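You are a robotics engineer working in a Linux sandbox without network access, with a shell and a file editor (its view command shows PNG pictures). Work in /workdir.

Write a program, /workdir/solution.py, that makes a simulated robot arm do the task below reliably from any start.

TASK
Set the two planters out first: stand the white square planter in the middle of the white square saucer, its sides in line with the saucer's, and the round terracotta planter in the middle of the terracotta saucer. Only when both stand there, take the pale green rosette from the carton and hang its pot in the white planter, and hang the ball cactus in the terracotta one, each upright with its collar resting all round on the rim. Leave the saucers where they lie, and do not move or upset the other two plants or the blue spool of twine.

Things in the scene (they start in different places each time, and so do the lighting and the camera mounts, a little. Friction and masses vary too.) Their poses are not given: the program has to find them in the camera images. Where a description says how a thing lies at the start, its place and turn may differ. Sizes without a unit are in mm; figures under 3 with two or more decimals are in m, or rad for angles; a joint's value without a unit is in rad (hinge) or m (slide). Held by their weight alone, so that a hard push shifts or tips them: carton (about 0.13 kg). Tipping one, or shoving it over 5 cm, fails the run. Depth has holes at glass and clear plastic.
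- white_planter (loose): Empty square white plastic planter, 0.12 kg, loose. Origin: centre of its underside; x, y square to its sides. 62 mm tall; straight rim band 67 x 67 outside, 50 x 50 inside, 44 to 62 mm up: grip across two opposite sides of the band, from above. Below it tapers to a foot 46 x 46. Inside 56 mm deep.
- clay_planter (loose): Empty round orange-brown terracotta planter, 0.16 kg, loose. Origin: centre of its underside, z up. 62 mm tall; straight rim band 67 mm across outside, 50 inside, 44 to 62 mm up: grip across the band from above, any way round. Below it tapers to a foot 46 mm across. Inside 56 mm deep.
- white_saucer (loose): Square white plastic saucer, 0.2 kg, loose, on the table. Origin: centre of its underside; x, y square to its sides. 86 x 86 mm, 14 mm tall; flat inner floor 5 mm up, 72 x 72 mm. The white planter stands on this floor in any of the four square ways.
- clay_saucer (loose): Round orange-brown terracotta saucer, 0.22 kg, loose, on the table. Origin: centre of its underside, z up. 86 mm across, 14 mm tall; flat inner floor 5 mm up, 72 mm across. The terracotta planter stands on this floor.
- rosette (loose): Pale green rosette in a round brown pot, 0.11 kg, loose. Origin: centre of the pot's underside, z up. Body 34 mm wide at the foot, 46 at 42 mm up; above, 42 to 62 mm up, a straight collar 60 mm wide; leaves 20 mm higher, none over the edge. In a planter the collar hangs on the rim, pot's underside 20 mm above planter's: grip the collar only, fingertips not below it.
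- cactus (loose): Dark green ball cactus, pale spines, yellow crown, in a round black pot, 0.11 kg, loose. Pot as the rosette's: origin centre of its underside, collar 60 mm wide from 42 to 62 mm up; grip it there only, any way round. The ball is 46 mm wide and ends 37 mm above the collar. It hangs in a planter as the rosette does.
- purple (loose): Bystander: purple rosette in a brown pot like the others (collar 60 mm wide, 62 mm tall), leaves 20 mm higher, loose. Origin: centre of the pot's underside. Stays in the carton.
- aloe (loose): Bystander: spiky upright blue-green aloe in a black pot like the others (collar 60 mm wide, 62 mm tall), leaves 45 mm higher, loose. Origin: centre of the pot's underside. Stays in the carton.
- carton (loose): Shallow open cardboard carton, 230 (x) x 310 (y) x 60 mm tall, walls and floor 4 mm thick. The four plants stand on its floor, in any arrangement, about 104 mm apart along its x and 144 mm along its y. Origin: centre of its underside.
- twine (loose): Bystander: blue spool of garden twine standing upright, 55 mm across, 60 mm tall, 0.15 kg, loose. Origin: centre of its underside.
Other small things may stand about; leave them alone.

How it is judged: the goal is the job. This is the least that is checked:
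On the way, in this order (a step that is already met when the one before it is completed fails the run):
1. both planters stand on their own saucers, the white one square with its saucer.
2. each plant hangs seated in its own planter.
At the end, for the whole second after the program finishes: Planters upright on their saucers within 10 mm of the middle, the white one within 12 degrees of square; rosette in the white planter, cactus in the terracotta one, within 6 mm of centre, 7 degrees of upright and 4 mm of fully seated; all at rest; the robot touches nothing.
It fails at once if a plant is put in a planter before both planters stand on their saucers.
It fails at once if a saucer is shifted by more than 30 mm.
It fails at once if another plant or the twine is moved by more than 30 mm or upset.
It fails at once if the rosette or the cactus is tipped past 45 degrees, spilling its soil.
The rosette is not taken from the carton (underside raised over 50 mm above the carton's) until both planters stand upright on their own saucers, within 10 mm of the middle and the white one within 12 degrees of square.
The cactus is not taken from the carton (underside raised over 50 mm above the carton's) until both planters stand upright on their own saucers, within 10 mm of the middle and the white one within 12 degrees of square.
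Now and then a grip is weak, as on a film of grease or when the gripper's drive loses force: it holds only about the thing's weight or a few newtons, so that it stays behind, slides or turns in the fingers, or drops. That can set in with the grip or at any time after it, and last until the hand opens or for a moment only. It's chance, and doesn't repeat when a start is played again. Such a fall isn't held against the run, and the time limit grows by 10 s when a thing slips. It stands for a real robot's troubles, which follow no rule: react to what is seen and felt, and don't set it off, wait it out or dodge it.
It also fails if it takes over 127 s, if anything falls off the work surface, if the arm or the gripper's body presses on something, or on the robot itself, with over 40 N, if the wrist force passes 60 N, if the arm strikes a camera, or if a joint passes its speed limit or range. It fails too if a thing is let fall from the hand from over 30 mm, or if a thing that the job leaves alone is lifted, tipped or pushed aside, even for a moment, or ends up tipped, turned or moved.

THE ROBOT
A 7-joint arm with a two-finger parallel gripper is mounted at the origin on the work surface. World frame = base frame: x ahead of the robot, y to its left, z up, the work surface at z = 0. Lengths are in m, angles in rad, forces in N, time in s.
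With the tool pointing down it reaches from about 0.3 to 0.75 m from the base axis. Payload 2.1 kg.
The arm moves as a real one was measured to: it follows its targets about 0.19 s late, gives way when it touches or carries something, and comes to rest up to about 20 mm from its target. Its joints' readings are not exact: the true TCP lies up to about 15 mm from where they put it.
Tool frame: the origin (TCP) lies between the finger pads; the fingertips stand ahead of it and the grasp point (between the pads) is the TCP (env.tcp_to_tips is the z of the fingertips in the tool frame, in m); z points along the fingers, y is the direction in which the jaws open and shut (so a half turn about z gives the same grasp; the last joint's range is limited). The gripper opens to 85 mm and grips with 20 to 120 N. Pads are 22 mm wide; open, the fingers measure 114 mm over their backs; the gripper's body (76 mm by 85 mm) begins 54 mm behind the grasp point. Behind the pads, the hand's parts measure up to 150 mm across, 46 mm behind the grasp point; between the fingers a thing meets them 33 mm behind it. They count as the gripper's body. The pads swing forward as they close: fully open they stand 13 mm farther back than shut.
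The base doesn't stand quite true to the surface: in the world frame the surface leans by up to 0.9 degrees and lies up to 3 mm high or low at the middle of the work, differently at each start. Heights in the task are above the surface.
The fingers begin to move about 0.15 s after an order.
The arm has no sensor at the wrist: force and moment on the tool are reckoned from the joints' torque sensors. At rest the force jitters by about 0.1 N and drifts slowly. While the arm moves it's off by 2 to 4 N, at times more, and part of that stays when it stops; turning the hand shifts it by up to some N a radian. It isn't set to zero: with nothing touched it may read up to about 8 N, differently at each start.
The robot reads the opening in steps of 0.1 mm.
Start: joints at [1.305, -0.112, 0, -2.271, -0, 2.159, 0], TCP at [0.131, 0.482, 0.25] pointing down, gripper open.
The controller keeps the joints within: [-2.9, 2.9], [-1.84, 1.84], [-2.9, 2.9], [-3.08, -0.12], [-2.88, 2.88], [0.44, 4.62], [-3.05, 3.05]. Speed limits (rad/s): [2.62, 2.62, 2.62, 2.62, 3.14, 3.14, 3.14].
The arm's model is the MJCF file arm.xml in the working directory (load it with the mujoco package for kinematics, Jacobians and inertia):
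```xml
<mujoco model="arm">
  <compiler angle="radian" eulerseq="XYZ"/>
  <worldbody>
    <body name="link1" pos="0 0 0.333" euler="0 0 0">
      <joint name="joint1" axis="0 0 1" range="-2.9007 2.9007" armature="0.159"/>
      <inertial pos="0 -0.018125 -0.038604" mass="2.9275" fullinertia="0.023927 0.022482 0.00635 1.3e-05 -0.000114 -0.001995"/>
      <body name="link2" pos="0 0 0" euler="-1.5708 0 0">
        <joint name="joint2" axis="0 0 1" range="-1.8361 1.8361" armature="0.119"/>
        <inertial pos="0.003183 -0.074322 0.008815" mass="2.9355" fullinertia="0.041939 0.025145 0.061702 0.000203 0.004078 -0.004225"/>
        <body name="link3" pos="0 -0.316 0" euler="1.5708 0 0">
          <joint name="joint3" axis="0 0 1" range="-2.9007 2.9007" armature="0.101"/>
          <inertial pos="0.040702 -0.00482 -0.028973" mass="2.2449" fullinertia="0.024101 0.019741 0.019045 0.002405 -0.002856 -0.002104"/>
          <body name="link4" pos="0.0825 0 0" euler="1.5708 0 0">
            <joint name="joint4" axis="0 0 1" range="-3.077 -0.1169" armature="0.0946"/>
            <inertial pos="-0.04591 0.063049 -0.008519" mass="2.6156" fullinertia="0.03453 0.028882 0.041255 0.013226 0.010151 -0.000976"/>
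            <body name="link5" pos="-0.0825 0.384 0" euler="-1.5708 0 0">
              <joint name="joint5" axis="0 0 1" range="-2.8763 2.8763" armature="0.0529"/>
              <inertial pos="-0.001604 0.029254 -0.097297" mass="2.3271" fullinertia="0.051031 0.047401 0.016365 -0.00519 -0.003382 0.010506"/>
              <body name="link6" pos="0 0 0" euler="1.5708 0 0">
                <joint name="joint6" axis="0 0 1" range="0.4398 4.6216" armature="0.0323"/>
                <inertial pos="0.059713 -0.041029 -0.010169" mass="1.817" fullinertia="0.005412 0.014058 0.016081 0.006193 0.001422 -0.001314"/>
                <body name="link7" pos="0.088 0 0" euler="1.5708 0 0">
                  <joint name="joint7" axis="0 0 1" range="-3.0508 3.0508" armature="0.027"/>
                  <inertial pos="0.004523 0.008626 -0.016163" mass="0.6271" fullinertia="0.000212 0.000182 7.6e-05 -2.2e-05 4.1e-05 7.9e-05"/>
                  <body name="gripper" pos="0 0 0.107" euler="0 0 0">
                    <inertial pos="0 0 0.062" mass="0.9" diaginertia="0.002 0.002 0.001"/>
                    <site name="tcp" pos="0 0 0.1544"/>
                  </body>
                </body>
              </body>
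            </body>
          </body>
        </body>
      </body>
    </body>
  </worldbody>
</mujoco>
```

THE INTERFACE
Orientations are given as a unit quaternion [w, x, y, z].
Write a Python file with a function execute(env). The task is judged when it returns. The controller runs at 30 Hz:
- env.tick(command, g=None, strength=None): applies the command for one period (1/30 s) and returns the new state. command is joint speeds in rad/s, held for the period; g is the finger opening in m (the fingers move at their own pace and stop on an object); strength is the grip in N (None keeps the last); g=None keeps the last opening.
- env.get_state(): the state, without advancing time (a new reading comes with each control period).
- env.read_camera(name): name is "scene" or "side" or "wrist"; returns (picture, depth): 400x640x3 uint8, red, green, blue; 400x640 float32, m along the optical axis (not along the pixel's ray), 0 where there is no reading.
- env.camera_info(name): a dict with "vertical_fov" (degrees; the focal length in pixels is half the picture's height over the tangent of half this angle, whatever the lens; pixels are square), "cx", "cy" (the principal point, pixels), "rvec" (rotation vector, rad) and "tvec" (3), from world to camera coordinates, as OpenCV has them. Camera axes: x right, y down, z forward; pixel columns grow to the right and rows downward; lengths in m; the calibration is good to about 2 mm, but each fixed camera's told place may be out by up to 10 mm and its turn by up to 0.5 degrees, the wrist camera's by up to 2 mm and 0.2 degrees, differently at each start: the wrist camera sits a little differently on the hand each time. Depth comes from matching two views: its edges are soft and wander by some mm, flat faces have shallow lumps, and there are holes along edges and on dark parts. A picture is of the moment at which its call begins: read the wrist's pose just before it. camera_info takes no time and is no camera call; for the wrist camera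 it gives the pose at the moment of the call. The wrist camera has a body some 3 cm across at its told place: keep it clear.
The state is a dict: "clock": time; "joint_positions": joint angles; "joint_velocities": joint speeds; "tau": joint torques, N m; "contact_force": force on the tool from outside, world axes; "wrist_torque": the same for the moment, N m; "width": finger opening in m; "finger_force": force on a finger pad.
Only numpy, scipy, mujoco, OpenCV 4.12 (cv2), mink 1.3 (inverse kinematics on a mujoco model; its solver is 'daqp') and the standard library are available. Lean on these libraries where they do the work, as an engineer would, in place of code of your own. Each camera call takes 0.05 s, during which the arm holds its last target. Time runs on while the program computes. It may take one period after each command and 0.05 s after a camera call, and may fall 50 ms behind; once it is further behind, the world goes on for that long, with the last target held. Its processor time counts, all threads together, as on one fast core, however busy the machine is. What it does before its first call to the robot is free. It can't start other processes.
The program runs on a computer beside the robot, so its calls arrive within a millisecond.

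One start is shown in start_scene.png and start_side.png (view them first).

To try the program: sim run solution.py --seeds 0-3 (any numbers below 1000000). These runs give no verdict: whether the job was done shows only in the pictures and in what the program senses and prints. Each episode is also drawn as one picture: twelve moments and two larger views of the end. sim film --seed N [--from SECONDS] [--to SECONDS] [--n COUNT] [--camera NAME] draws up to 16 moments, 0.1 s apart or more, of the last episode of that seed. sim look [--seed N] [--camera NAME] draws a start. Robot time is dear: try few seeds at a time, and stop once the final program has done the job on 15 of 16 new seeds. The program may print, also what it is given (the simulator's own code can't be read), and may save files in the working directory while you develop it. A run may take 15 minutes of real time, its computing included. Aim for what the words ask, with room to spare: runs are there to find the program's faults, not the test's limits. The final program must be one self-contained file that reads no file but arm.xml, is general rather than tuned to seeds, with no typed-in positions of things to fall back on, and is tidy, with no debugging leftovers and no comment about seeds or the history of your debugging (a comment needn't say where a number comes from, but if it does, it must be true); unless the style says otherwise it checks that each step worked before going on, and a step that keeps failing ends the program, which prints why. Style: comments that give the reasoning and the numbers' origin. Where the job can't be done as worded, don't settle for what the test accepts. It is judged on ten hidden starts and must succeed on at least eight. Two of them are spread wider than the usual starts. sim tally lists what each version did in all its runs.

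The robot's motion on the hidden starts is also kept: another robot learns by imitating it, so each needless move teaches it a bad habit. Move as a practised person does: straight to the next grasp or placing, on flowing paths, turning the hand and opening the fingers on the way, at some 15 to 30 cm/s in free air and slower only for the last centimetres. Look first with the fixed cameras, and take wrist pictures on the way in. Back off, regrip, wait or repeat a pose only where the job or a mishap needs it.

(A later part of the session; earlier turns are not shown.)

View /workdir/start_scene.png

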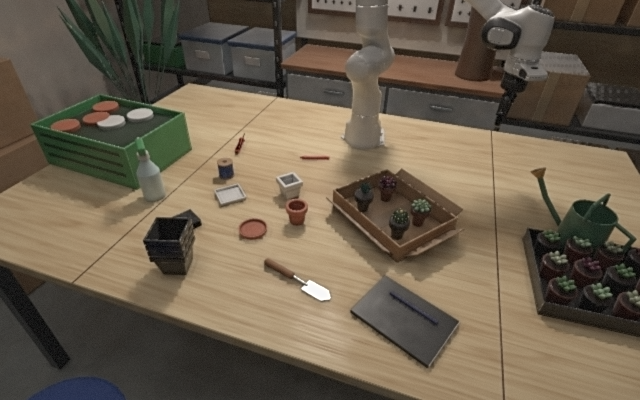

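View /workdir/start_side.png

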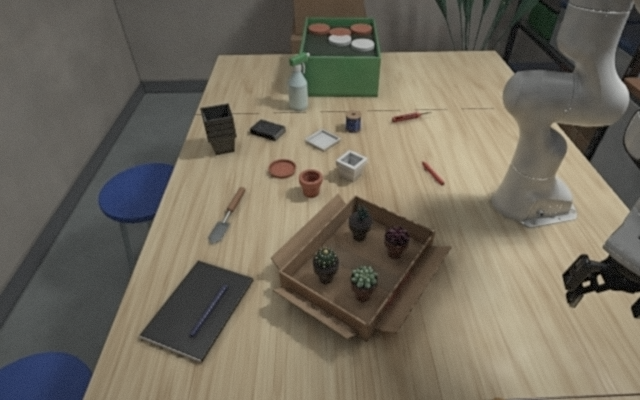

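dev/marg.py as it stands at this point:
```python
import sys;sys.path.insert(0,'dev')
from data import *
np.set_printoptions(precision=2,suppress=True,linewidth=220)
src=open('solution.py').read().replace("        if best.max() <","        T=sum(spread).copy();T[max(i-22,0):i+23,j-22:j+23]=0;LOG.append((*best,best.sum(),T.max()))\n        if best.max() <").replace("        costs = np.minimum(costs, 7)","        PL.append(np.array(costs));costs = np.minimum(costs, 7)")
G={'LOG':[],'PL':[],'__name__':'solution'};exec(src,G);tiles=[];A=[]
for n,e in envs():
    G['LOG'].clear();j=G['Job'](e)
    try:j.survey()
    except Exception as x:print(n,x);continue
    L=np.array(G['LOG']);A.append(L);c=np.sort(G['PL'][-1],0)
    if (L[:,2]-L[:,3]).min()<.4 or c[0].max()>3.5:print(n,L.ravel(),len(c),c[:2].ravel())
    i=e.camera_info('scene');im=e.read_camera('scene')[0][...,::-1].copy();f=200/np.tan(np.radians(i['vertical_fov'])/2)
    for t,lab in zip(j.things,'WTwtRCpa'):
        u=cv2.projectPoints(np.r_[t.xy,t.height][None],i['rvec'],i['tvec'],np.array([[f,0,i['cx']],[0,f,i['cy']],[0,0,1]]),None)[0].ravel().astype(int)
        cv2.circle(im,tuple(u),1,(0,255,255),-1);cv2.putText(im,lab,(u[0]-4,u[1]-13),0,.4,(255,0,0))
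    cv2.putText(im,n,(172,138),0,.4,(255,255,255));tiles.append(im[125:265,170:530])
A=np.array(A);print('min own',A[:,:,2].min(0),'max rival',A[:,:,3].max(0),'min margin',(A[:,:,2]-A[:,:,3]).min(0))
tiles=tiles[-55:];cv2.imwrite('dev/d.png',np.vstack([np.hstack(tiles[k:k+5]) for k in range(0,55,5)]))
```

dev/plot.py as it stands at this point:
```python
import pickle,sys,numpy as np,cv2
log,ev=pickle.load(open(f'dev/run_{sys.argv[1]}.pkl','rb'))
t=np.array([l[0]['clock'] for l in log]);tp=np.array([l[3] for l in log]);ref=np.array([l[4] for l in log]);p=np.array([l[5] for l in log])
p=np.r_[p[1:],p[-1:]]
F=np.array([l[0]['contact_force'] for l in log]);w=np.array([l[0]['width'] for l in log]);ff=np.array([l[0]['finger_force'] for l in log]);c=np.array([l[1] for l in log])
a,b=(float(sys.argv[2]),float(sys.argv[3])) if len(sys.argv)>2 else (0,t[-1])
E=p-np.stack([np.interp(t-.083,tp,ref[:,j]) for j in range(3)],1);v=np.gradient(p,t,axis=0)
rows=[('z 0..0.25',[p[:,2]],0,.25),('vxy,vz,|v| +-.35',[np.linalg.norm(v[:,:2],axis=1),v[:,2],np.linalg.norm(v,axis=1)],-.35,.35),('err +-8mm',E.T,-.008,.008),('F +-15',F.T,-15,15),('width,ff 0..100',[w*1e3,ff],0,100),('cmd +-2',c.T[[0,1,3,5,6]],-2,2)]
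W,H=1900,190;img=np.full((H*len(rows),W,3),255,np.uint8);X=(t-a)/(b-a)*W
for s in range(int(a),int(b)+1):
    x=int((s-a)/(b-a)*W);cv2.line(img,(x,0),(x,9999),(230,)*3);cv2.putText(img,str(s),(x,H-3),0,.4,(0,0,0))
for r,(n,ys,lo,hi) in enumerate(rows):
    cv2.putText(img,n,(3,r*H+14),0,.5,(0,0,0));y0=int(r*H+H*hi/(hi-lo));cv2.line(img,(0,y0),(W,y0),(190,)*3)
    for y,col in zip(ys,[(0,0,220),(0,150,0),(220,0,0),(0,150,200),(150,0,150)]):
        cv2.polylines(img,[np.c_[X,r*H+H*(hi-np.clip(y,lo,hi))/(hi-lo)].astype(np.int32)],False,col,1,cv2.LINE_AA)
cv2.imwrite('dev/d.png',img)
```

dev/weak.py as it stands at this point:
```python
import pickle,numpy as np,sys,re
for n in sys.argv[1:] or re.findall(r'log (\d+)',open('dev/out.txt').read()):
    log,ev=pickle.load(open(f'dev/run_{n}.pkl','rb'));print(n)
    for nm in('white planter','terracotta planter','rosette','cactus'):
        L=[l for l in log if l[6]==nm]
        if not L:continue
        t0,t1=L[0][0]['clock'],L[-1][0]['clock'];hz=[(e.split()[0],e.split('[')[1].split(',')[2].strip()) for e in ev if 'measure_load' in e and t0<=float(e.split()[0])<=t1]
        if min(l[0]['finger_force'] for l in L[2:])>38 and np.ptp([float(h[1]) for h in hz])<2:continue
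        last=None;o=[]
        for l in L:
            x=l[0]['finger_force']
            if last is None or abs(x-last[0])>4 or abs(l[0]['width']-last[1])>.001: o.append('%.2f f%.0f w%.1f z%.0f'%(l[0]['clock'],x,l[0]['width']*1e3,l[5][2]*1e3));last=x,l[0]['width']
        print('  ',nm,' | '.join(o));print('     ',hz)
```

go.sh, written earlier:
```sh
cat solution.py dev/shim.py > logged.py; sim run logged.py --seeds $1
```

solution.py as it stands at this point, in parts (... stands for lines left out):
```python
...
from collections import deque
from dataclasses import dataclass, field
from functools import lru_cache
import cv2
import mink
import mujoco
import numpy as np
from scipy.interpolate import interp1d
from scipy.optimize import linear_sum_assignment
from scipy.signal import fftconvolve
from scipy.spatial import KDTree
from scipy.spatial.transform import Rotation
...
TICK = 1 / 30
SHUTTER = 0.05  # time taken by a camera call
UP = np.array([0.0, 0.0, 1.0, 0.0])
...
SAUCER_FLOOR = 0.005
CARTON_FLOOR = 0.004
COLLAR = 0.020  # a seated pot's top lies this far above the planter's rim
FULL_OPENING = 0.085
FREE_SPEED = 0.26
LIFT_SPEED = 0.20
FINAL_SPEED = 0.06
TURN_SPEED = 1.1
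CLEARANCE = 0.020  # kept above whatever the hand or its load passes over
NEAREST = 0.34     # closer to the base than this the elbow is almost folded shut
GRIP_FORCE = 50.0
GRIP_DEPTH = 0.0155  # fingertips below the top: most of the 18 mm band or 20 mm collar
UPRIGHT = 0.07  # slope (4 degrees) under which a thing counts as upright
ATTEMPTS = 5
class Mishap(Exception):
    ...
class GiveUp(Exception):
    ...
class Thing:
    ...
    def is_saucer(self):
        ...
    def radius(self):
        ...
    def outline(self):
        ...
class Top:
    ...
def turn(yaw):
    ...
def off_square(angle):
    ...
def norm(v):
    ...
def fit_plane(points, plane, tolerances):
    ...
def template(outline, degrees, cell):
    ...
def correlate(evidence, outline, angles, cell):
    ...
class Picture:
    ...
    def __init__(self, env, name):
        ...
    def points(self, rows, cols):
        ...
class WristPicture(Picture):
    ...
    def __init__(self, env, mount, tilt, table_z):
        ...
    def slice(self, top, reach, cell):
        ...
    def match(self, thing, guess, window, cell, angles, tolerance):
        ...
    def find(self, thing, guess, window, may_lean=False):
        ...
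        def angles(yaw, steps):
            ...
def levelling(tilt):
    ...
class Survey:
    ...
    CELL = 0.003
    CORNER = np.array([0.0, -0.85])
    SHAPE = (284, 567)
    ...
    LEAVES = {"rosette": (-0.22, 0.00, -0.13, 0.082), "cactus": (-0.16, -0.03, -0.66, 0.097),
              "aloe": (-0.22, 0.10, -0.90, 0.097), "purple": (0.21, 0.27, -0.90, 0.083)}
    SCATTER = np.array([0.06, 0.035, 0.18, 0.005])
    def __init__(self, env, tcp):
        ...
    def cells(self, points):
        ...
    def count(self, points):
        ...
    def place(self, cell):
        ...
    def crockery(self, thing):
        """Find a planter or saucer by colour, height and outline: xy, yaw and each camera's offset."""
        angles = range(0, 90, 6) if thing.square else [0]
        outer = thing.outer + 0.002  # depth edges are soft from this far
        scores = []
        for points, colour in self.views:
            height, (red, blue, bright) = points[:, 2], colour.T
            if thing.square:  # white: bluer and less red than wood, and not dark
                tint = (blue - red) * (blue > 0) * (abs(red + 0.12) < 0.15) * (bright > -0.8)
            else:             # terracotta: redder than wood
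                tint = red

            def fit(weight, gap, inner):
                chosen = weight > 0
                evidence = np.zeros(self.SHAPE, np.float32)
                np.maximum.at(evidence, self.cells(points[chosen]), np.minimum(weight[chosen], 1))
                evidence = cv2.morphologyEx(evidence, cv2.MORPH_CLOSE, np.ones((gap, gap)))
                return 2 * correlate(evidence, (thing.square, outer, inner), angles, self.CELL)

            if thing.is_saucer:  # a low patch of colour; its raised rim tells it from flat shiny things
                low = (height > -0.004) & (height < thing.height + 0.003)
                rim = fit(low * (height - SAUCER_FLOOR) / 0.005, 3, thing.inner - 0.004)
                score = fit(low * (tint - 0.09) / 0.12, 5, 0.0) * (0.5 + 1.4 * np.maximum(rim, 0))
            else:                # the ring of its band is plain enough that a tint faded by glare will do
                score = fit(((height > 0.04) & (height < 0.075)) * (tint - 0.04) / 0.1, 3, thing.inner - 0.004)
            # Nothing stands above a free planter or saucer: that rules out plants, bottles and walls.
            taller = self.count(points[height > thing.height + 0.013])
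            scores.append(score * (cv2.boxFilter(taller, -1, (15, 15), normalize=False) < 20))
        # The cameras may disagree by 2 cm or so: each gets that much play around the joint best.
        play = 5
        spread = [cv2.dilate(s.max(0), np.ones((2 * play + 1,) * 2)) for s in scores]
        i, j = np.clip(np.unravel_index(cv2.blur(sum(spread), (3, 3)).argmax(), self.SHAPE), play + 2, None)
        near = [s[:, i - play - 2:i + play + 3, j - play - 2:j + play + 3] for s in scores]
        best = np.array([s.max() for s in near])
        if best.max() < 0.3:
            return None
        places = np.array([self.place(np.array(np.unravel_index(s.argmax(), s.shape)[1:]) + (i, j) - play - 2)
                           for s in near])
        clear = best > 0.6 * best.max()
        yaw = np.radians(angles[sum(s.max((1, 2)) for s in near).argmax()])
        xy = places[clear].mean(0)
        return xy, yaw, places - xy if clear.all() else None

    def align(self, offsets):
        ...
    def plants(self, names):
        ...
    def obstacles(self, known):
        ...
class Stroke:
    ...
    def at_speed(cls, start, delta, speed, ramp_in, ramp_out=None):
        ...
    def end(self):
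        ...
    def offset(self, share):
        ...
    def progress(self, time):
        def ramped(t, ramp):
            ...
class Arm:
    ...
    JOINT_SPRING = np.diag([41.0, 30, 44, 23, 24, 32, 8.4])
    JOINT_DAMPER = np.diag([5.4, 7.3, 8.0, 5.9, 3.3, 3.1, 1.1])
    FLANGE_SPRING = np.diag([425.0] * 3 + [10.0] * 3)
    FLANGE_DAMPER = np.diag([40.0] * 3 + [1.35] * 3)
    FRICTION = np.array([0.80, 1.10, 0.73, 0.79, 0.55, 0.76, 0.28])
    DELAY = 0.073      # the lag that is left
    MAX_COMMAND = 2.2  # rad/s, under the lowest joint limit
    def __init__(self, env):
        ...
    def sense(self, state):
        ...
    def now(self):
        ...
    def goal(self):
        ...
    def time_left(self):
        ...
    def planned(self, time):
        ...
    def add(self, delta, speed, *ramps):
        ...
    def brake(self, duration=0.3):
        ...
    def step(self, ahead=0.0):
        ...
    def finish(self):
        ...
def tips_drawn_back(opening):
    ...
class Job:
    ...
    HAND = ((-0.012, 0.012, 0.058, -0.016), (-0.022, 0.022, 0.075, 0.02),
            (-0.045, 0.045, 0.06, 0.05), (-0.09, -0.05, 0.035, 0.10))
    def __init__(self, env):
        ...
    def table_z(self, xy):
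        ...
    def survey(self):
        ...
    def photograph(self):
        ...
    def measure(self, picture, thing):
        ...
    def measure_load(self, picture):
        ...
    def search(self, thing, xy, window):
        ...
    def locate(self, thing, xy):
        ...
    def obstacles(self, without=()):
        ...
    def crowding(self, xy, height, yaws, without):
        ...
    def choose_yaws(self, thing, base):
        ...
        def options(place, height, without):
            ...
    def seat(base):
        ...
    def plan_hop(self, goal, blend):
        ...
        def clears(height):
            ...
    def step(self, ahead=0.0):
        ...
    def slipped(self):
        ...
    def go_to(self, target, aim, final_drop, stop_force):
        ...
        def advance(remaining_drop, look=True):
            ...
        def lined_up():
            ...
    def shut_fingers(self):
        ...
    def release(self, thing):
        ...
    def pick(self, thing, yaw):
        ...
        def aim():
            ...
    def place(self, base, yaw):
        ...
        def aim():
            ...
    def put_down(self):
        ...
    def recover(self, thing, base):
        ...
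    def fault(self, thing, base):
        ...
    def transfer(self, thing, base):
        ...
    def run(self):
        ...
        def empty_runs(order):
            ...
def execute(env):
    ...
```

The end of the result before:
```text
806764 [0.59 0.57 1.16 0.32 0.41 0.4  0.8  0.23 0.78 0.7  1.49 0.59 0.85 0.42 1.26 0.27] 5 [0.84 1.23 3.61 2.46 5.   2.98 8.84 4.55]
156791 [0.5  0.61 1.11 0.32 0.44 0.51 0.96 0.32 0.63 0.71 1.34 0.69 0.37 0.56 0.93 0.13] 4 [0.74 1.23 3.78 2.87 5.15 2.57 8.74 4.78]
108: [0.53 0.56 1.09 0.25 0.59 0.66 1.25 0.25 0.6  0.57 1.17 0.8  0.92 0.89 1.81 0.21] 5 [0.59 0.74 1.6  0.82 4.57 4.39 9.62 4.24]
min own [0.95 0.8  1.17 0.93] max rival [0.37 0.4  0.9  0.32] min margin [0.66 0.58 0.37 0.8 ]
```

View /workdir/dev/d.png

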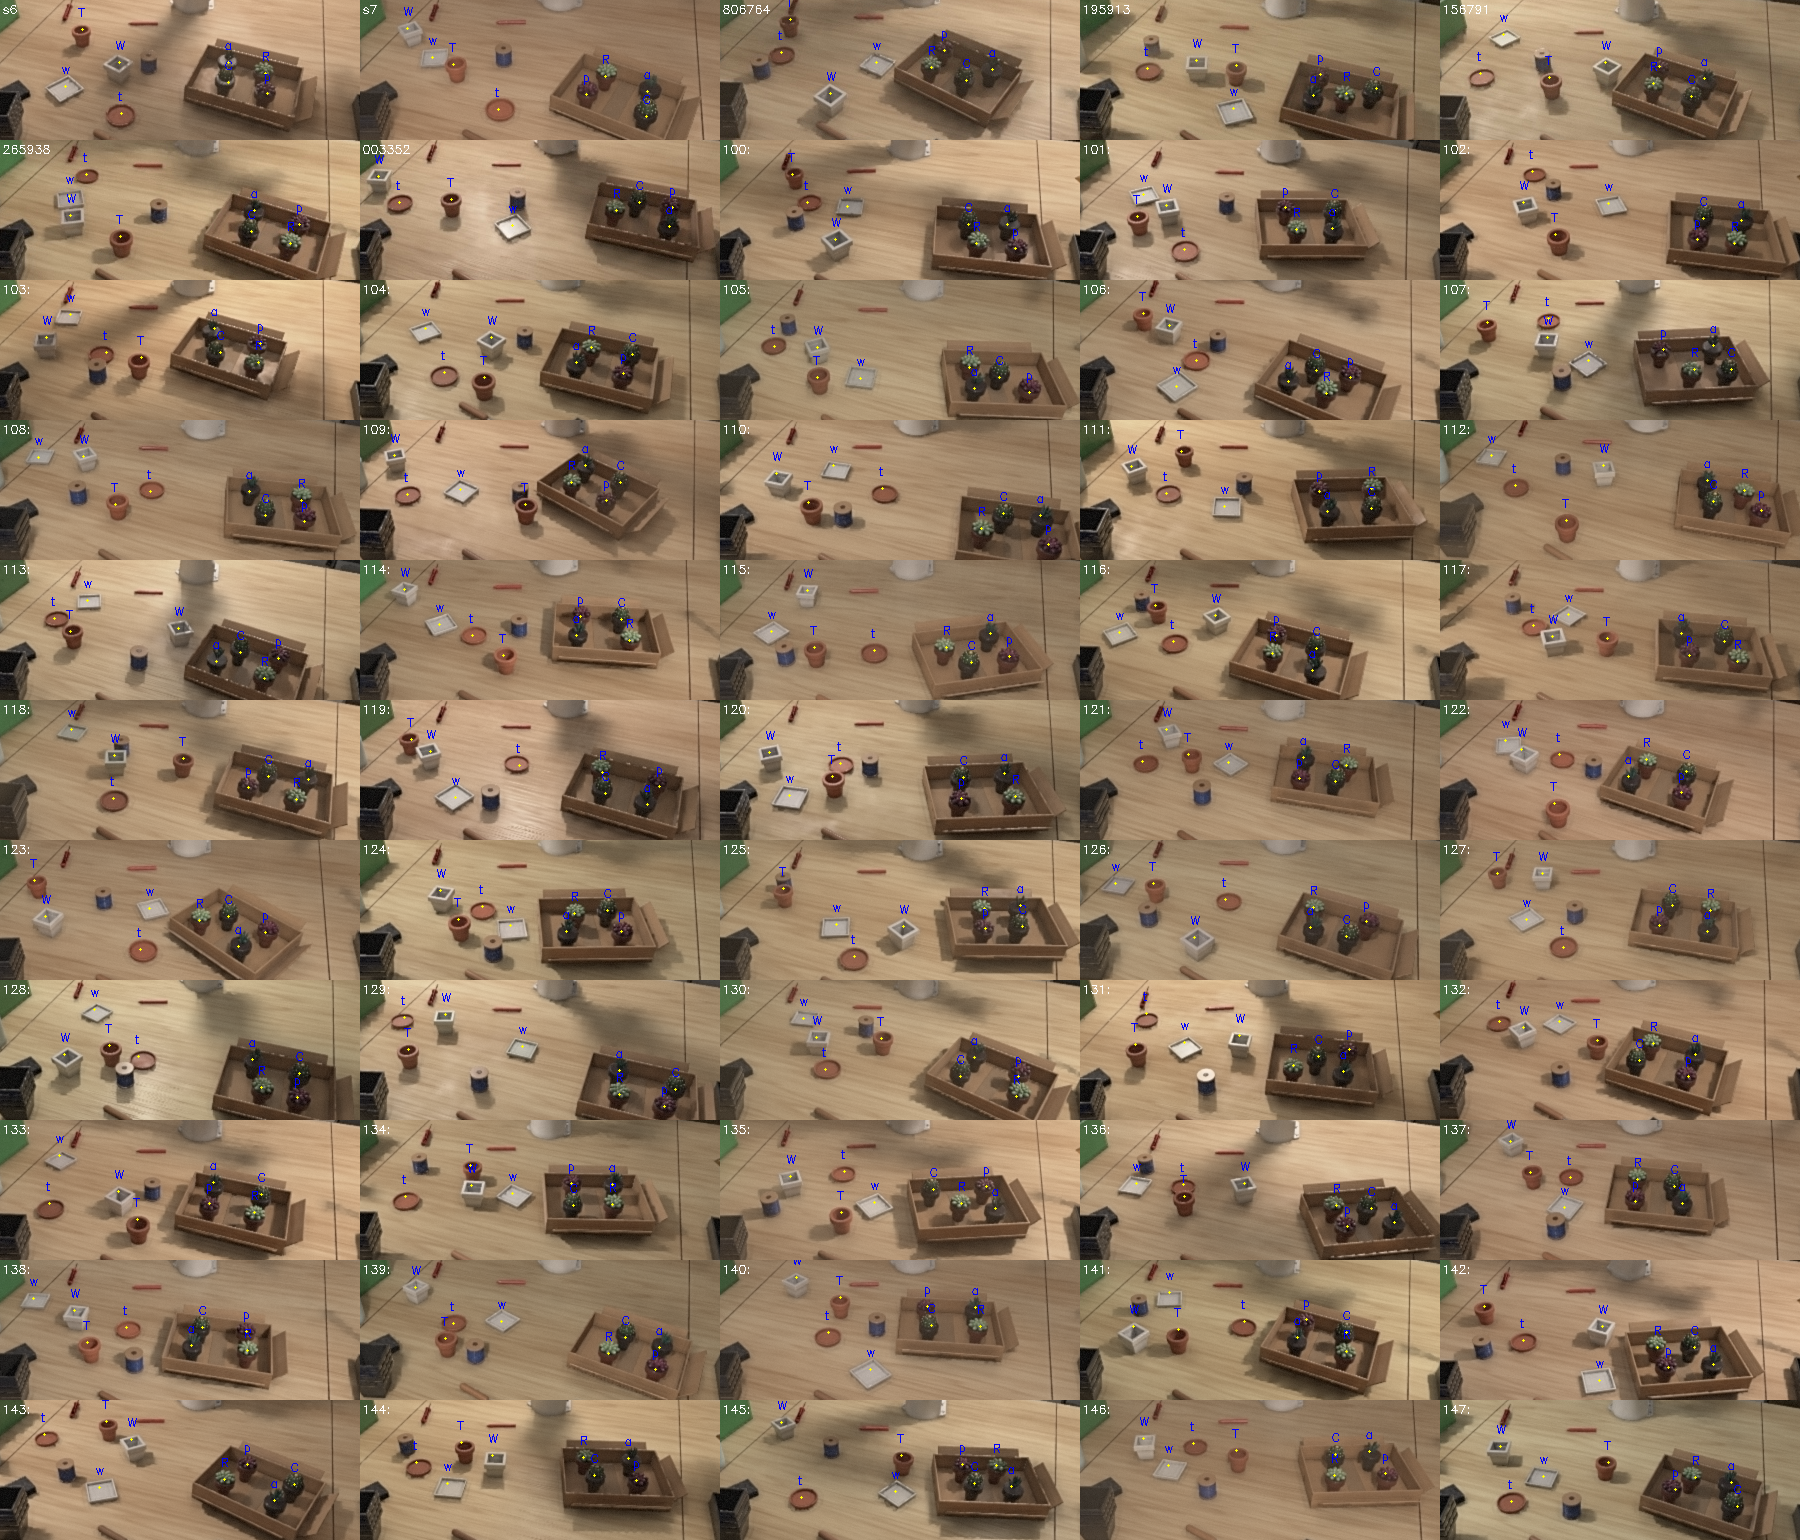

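```bash
cd /workdir; sed -i 's/\* (bright > -0.8)/* np.clip(bright \/ 0.3 + 2.8, 0, 1)/' solution.py; OMP_NUM_THREADS=1 python dev/marg.py | tail -1
rm -f dev/pic_*; sh go.sh 5,10,12 > dev/out.txt 2>&1; grep -v drawn dev/out.txt
cat > dev/inj.py <<'E'
_st={}
def _inject(s,g):
    j=s.job;t=s.e.get_state()['clock']
    if j.load and j.load.name not in _st:
        k=int(abs(s.pics[0][2]['rvec'][0])*1e8%1e6)+len(_st)
        _st[j.load.name]=t+([.9,1.3,.3,1.6][k%4] if not j.load.crown else [.1,.25][k%2]);print('  inject',j.load.name,'at %.1f'%_st[j.load.name])
    for n,t0 in _st.items():
        if t0<t<t0+(.25 if 'planter' in n else .2): return .075 if 'planter' in n else .064
    return g
E
cat solution.py dev/shim.py dev/inj.py > droptest.py; sim run droptest.py --seeds 20-23 > dev/out2.txt; cat dev/out2.txt
```

```text
min own [0.95 0.8  1.17 0.93] max rival [0.37 0.4  0.75 0.32] min margin [0.66 0.58 0.65 0.8 ]
seed 5: ran (32.02 s, 0.76 s of it while the program computed)
  peaks (forces smoothed over 0.04 s; joint_speed as a share of its limit): {'wrist_N': 10.08, 'joint_speed': 0.35}
  printed:
      8.5 terracotta planter off 1.8 high 0.2 askew 0.0
      14.4 white planter off 1.0 high 0.0 askew 0.0
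      21.4 rosette off 1.6 high 0.4 askew 0.0
      29.7 cactus off 0.7 high 0.6 askew 0.0
    Done: both plants hang in their planters.
    log 728355
seed 10: ran (31.41 s, 0.74 s of it while the program computed)
  peaks (forces smoothed over 0.04 s; joint_speed as a share of its limit): {'wrist_N': 10.85, 'joint_speed': 0.57}
  printed:
      8.7 terracotta planter off 0.5 high 0.1 askew 0.0
      14.7 white planter off 1.1 high -0.3 askew 0.0
      20.6 rosette off 1.4 high 0.3 askew 0.0
      29.1 cactus off 2.1 high 0.3 askew 0.0
    Done: both plants hang in their planters.
    log 806764
seed 12: ran (31.82 s, 0.79 s of it while the program computed)
  peaks (forces smoothed over 0.04 s; joint_speed as a share of its limit): {'wrist_N': 12.46, 'joint_speed': 0.35}
  printed:
      7.7 terracotta planter off 1.0 high 0.3 askew 0.0
      13.2 white planter off 0.0 high 0.4 askew 0.0
      20.4 rosette off 1.5 high 0.8 askew -0.0
      29.5 cactus off 1.5 high 0.5 askew 0.0
    Done: both plants hang in their planters.
    log 195913
3 run
seed 20: ran (50.41 s, 0.86 s of it while the program computed)
  peaks (forces smoothed over 0.04 s; joint_speed as a share of its limit): {'wrist_N': 11.81, 'joint_speed': 0.4}
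  printed:
      inject terracotta planter at 6.7
    At 7.3 s the terracotta planter slipped from the fingers.
      13.0 terracotta planter off 1.0 high 0.1 askew 0.0
      inject white planter at 17.0
    At 17.6 s the white planter slipped from the fingers.
      24.4 white planter off 0.7 high 0.1 askew 0.0
      inject rosette at 28.0
    At 28.4 s the rosette slipped from the fingers.
      35.1 rosette off 0.5 high 0.5 askew 0.0
      inject cactus at 39.3
    At 39.8 s the cactus slipped from the fingers.
      48.0 cactus off 1.8 high 0.4 askew 0.0
    Done: both plants hang in their planters.
    log 489007
seed 21: ran (51.13 s, 0.76 s of it while the program computed)
  peaks (forces smoothed over 0.04 s; joint_speed as a share of its limit): {'wrist_N': 11.03, 'joint_speed': 0.43}
  printed:
      inject terracotta planter at 6.6
    At 7.1 s the terracotta planter slipped from the fingers.
      12.6 terracotta planter off 1.5 high 0.3 askew 0.0
      inject white planter at 16.6
    At 17.1 s the white planter slipped from the fingers.
      22.8 white planter off 0.0 high 0.1 askew 0.0
      inject rosette at 26.7
    At 27.2 s the rosette slipped from the fingers.
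      35.2 rosette off 2.1 high 0.8 askew -0.0
      inject cactus at 39.8
    At 40.2 s the cactus slipped from the fingers.
      48.7 cactus off 2.4 high 0.7 askew 0.0
    Done: both plants hang in their planters.
    log 889232
seed 22: ran (19.75 s, 0.93 s of it while the program computed)
  peaks (forces smoothed over 0.04 s; joint_speed as a share of its limit): {'wrist_N': 11.65, 'joint_speed': 0.34}
  printed:
      inject white planter at 6.7
    At 7.5 s the white planter is 9 mm off centre and -0 mm too high, is turned by 0 degrees and leans by 0.
      12.1 white planter off 1.1 high -0.0 askew 0.0
      inject terracotta planter at 15.6
    At 16.1 s the terracotta planter slipped from the fingers.
    Stopped: the terracotta planter is not to be seen standing; it may have fallen over.
    log 499695
seed 23: ran (22.19 s, 0.64 s of it while the program computed)
  peaks (forces smoothed over 0.04 s; joint_speed as a share of its limit): {'wrist_N': 11.43, 'joint_speed': 0.32}
  printed:
      inject terracotta planter at 5.8
    At 6.4 s the terracotta planter slipped from the fingers.
      13.2 terracotta planter off 1.8 high 0.2 askew 0.0
      inject white planter at 18.0
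    At 18.6 s the white planter slipped from the fingers.
    Stopped: the white planter is not to be seen standing; it may have fallen over.
    log 075002
seed 20 drawn, picture: /workdir/pics/film_77_20.png
seed 21 drawn, picture: /workdir/pics/film_77_21.png
seed 22 drawn, picture: /workdir/pics/film_77_22.png
seed 23 drawn, picture: /workdir/pics/film_77_23.png
4 run
```

View /workdir/pics/film_77_22.png

View /workdir/pics/film_77_23.png

```bash
cd /workdir; python dev/plot.py 195913;python dev/weak.py
```

View /workdir/dev/d.png

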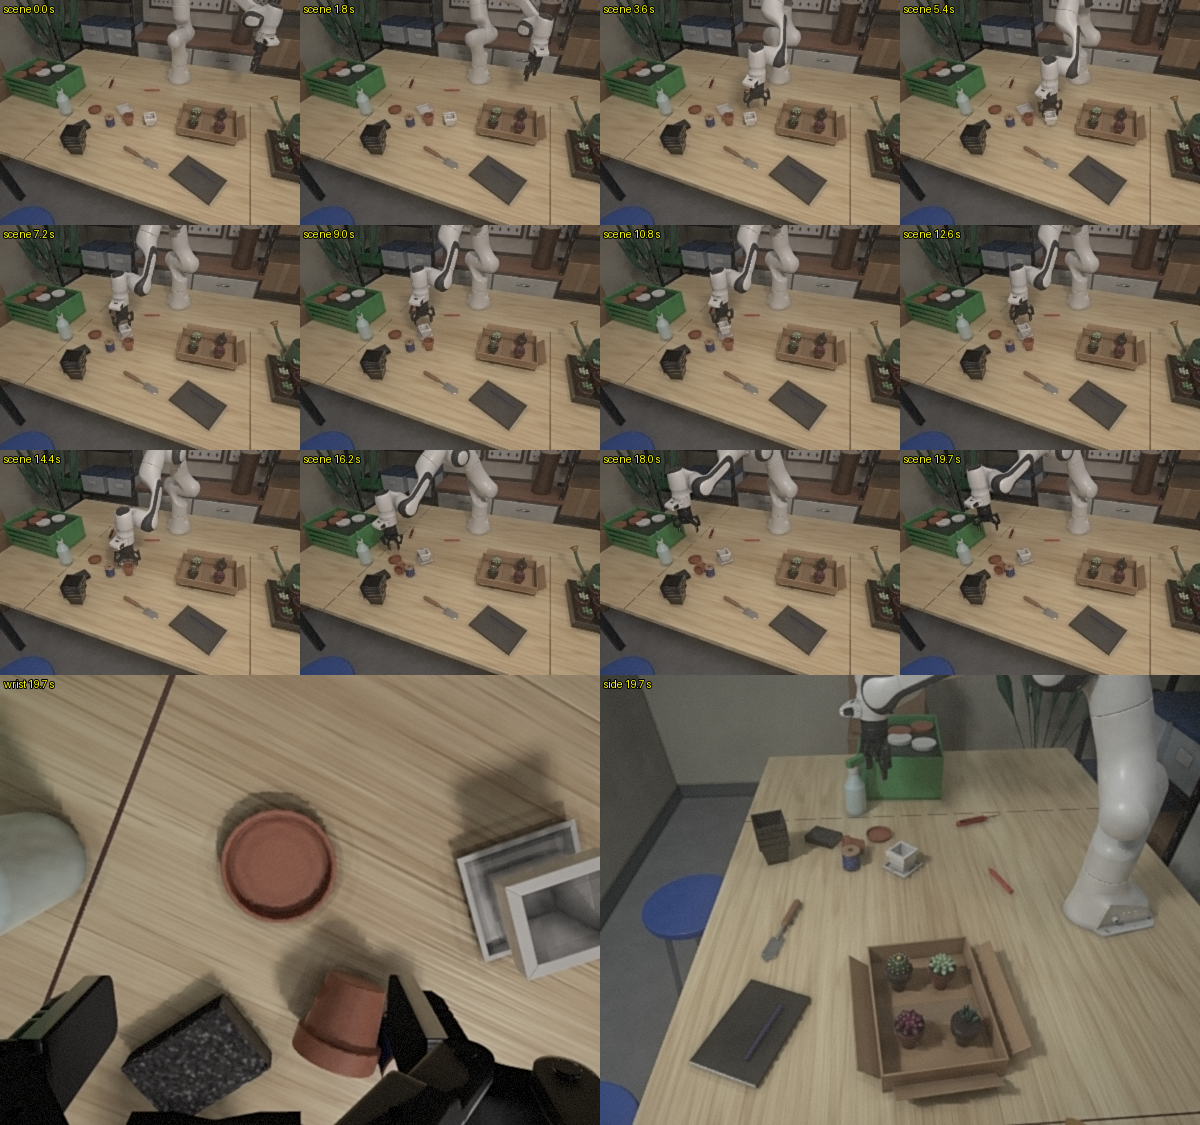

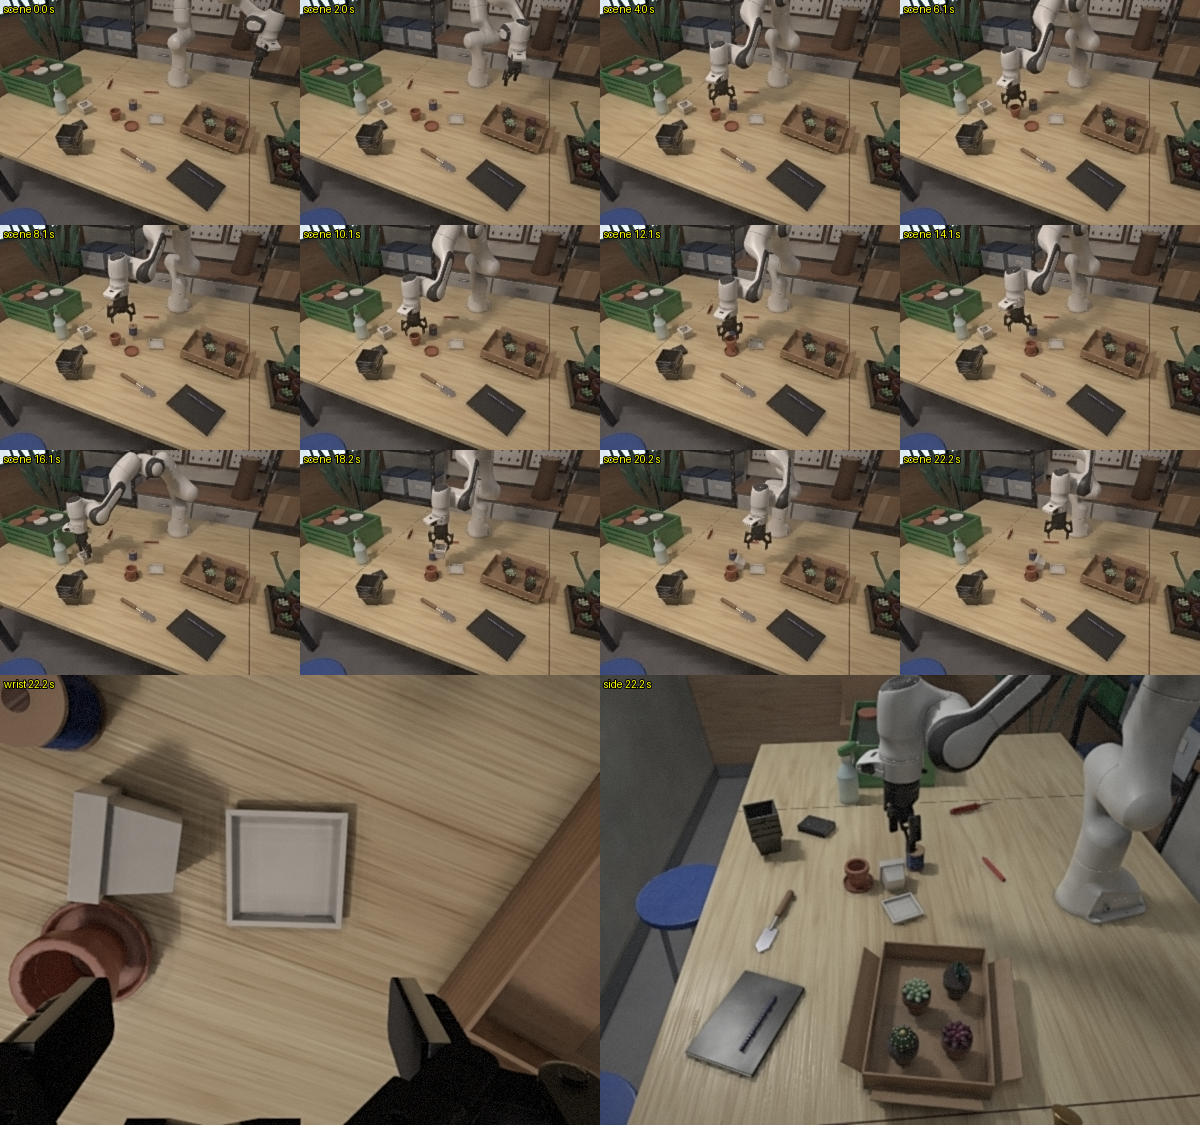

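```text
728355
806764
   cactus 24.40 f54 w58.1 z77 | 24.58 f29 w58.9 z77 | 24.62 f18 w59.2 z77
      [('24.45', '0.1'), ('25.13', '0.6'), ('25.82', '0.6'), ('26.53', '0.6'), ('26.85', '0.6'), ('27.17', '0.5'), ('27.45', '0.5'), ('27.77', '0.6'), ('28.08', '0.5')]
195913
```

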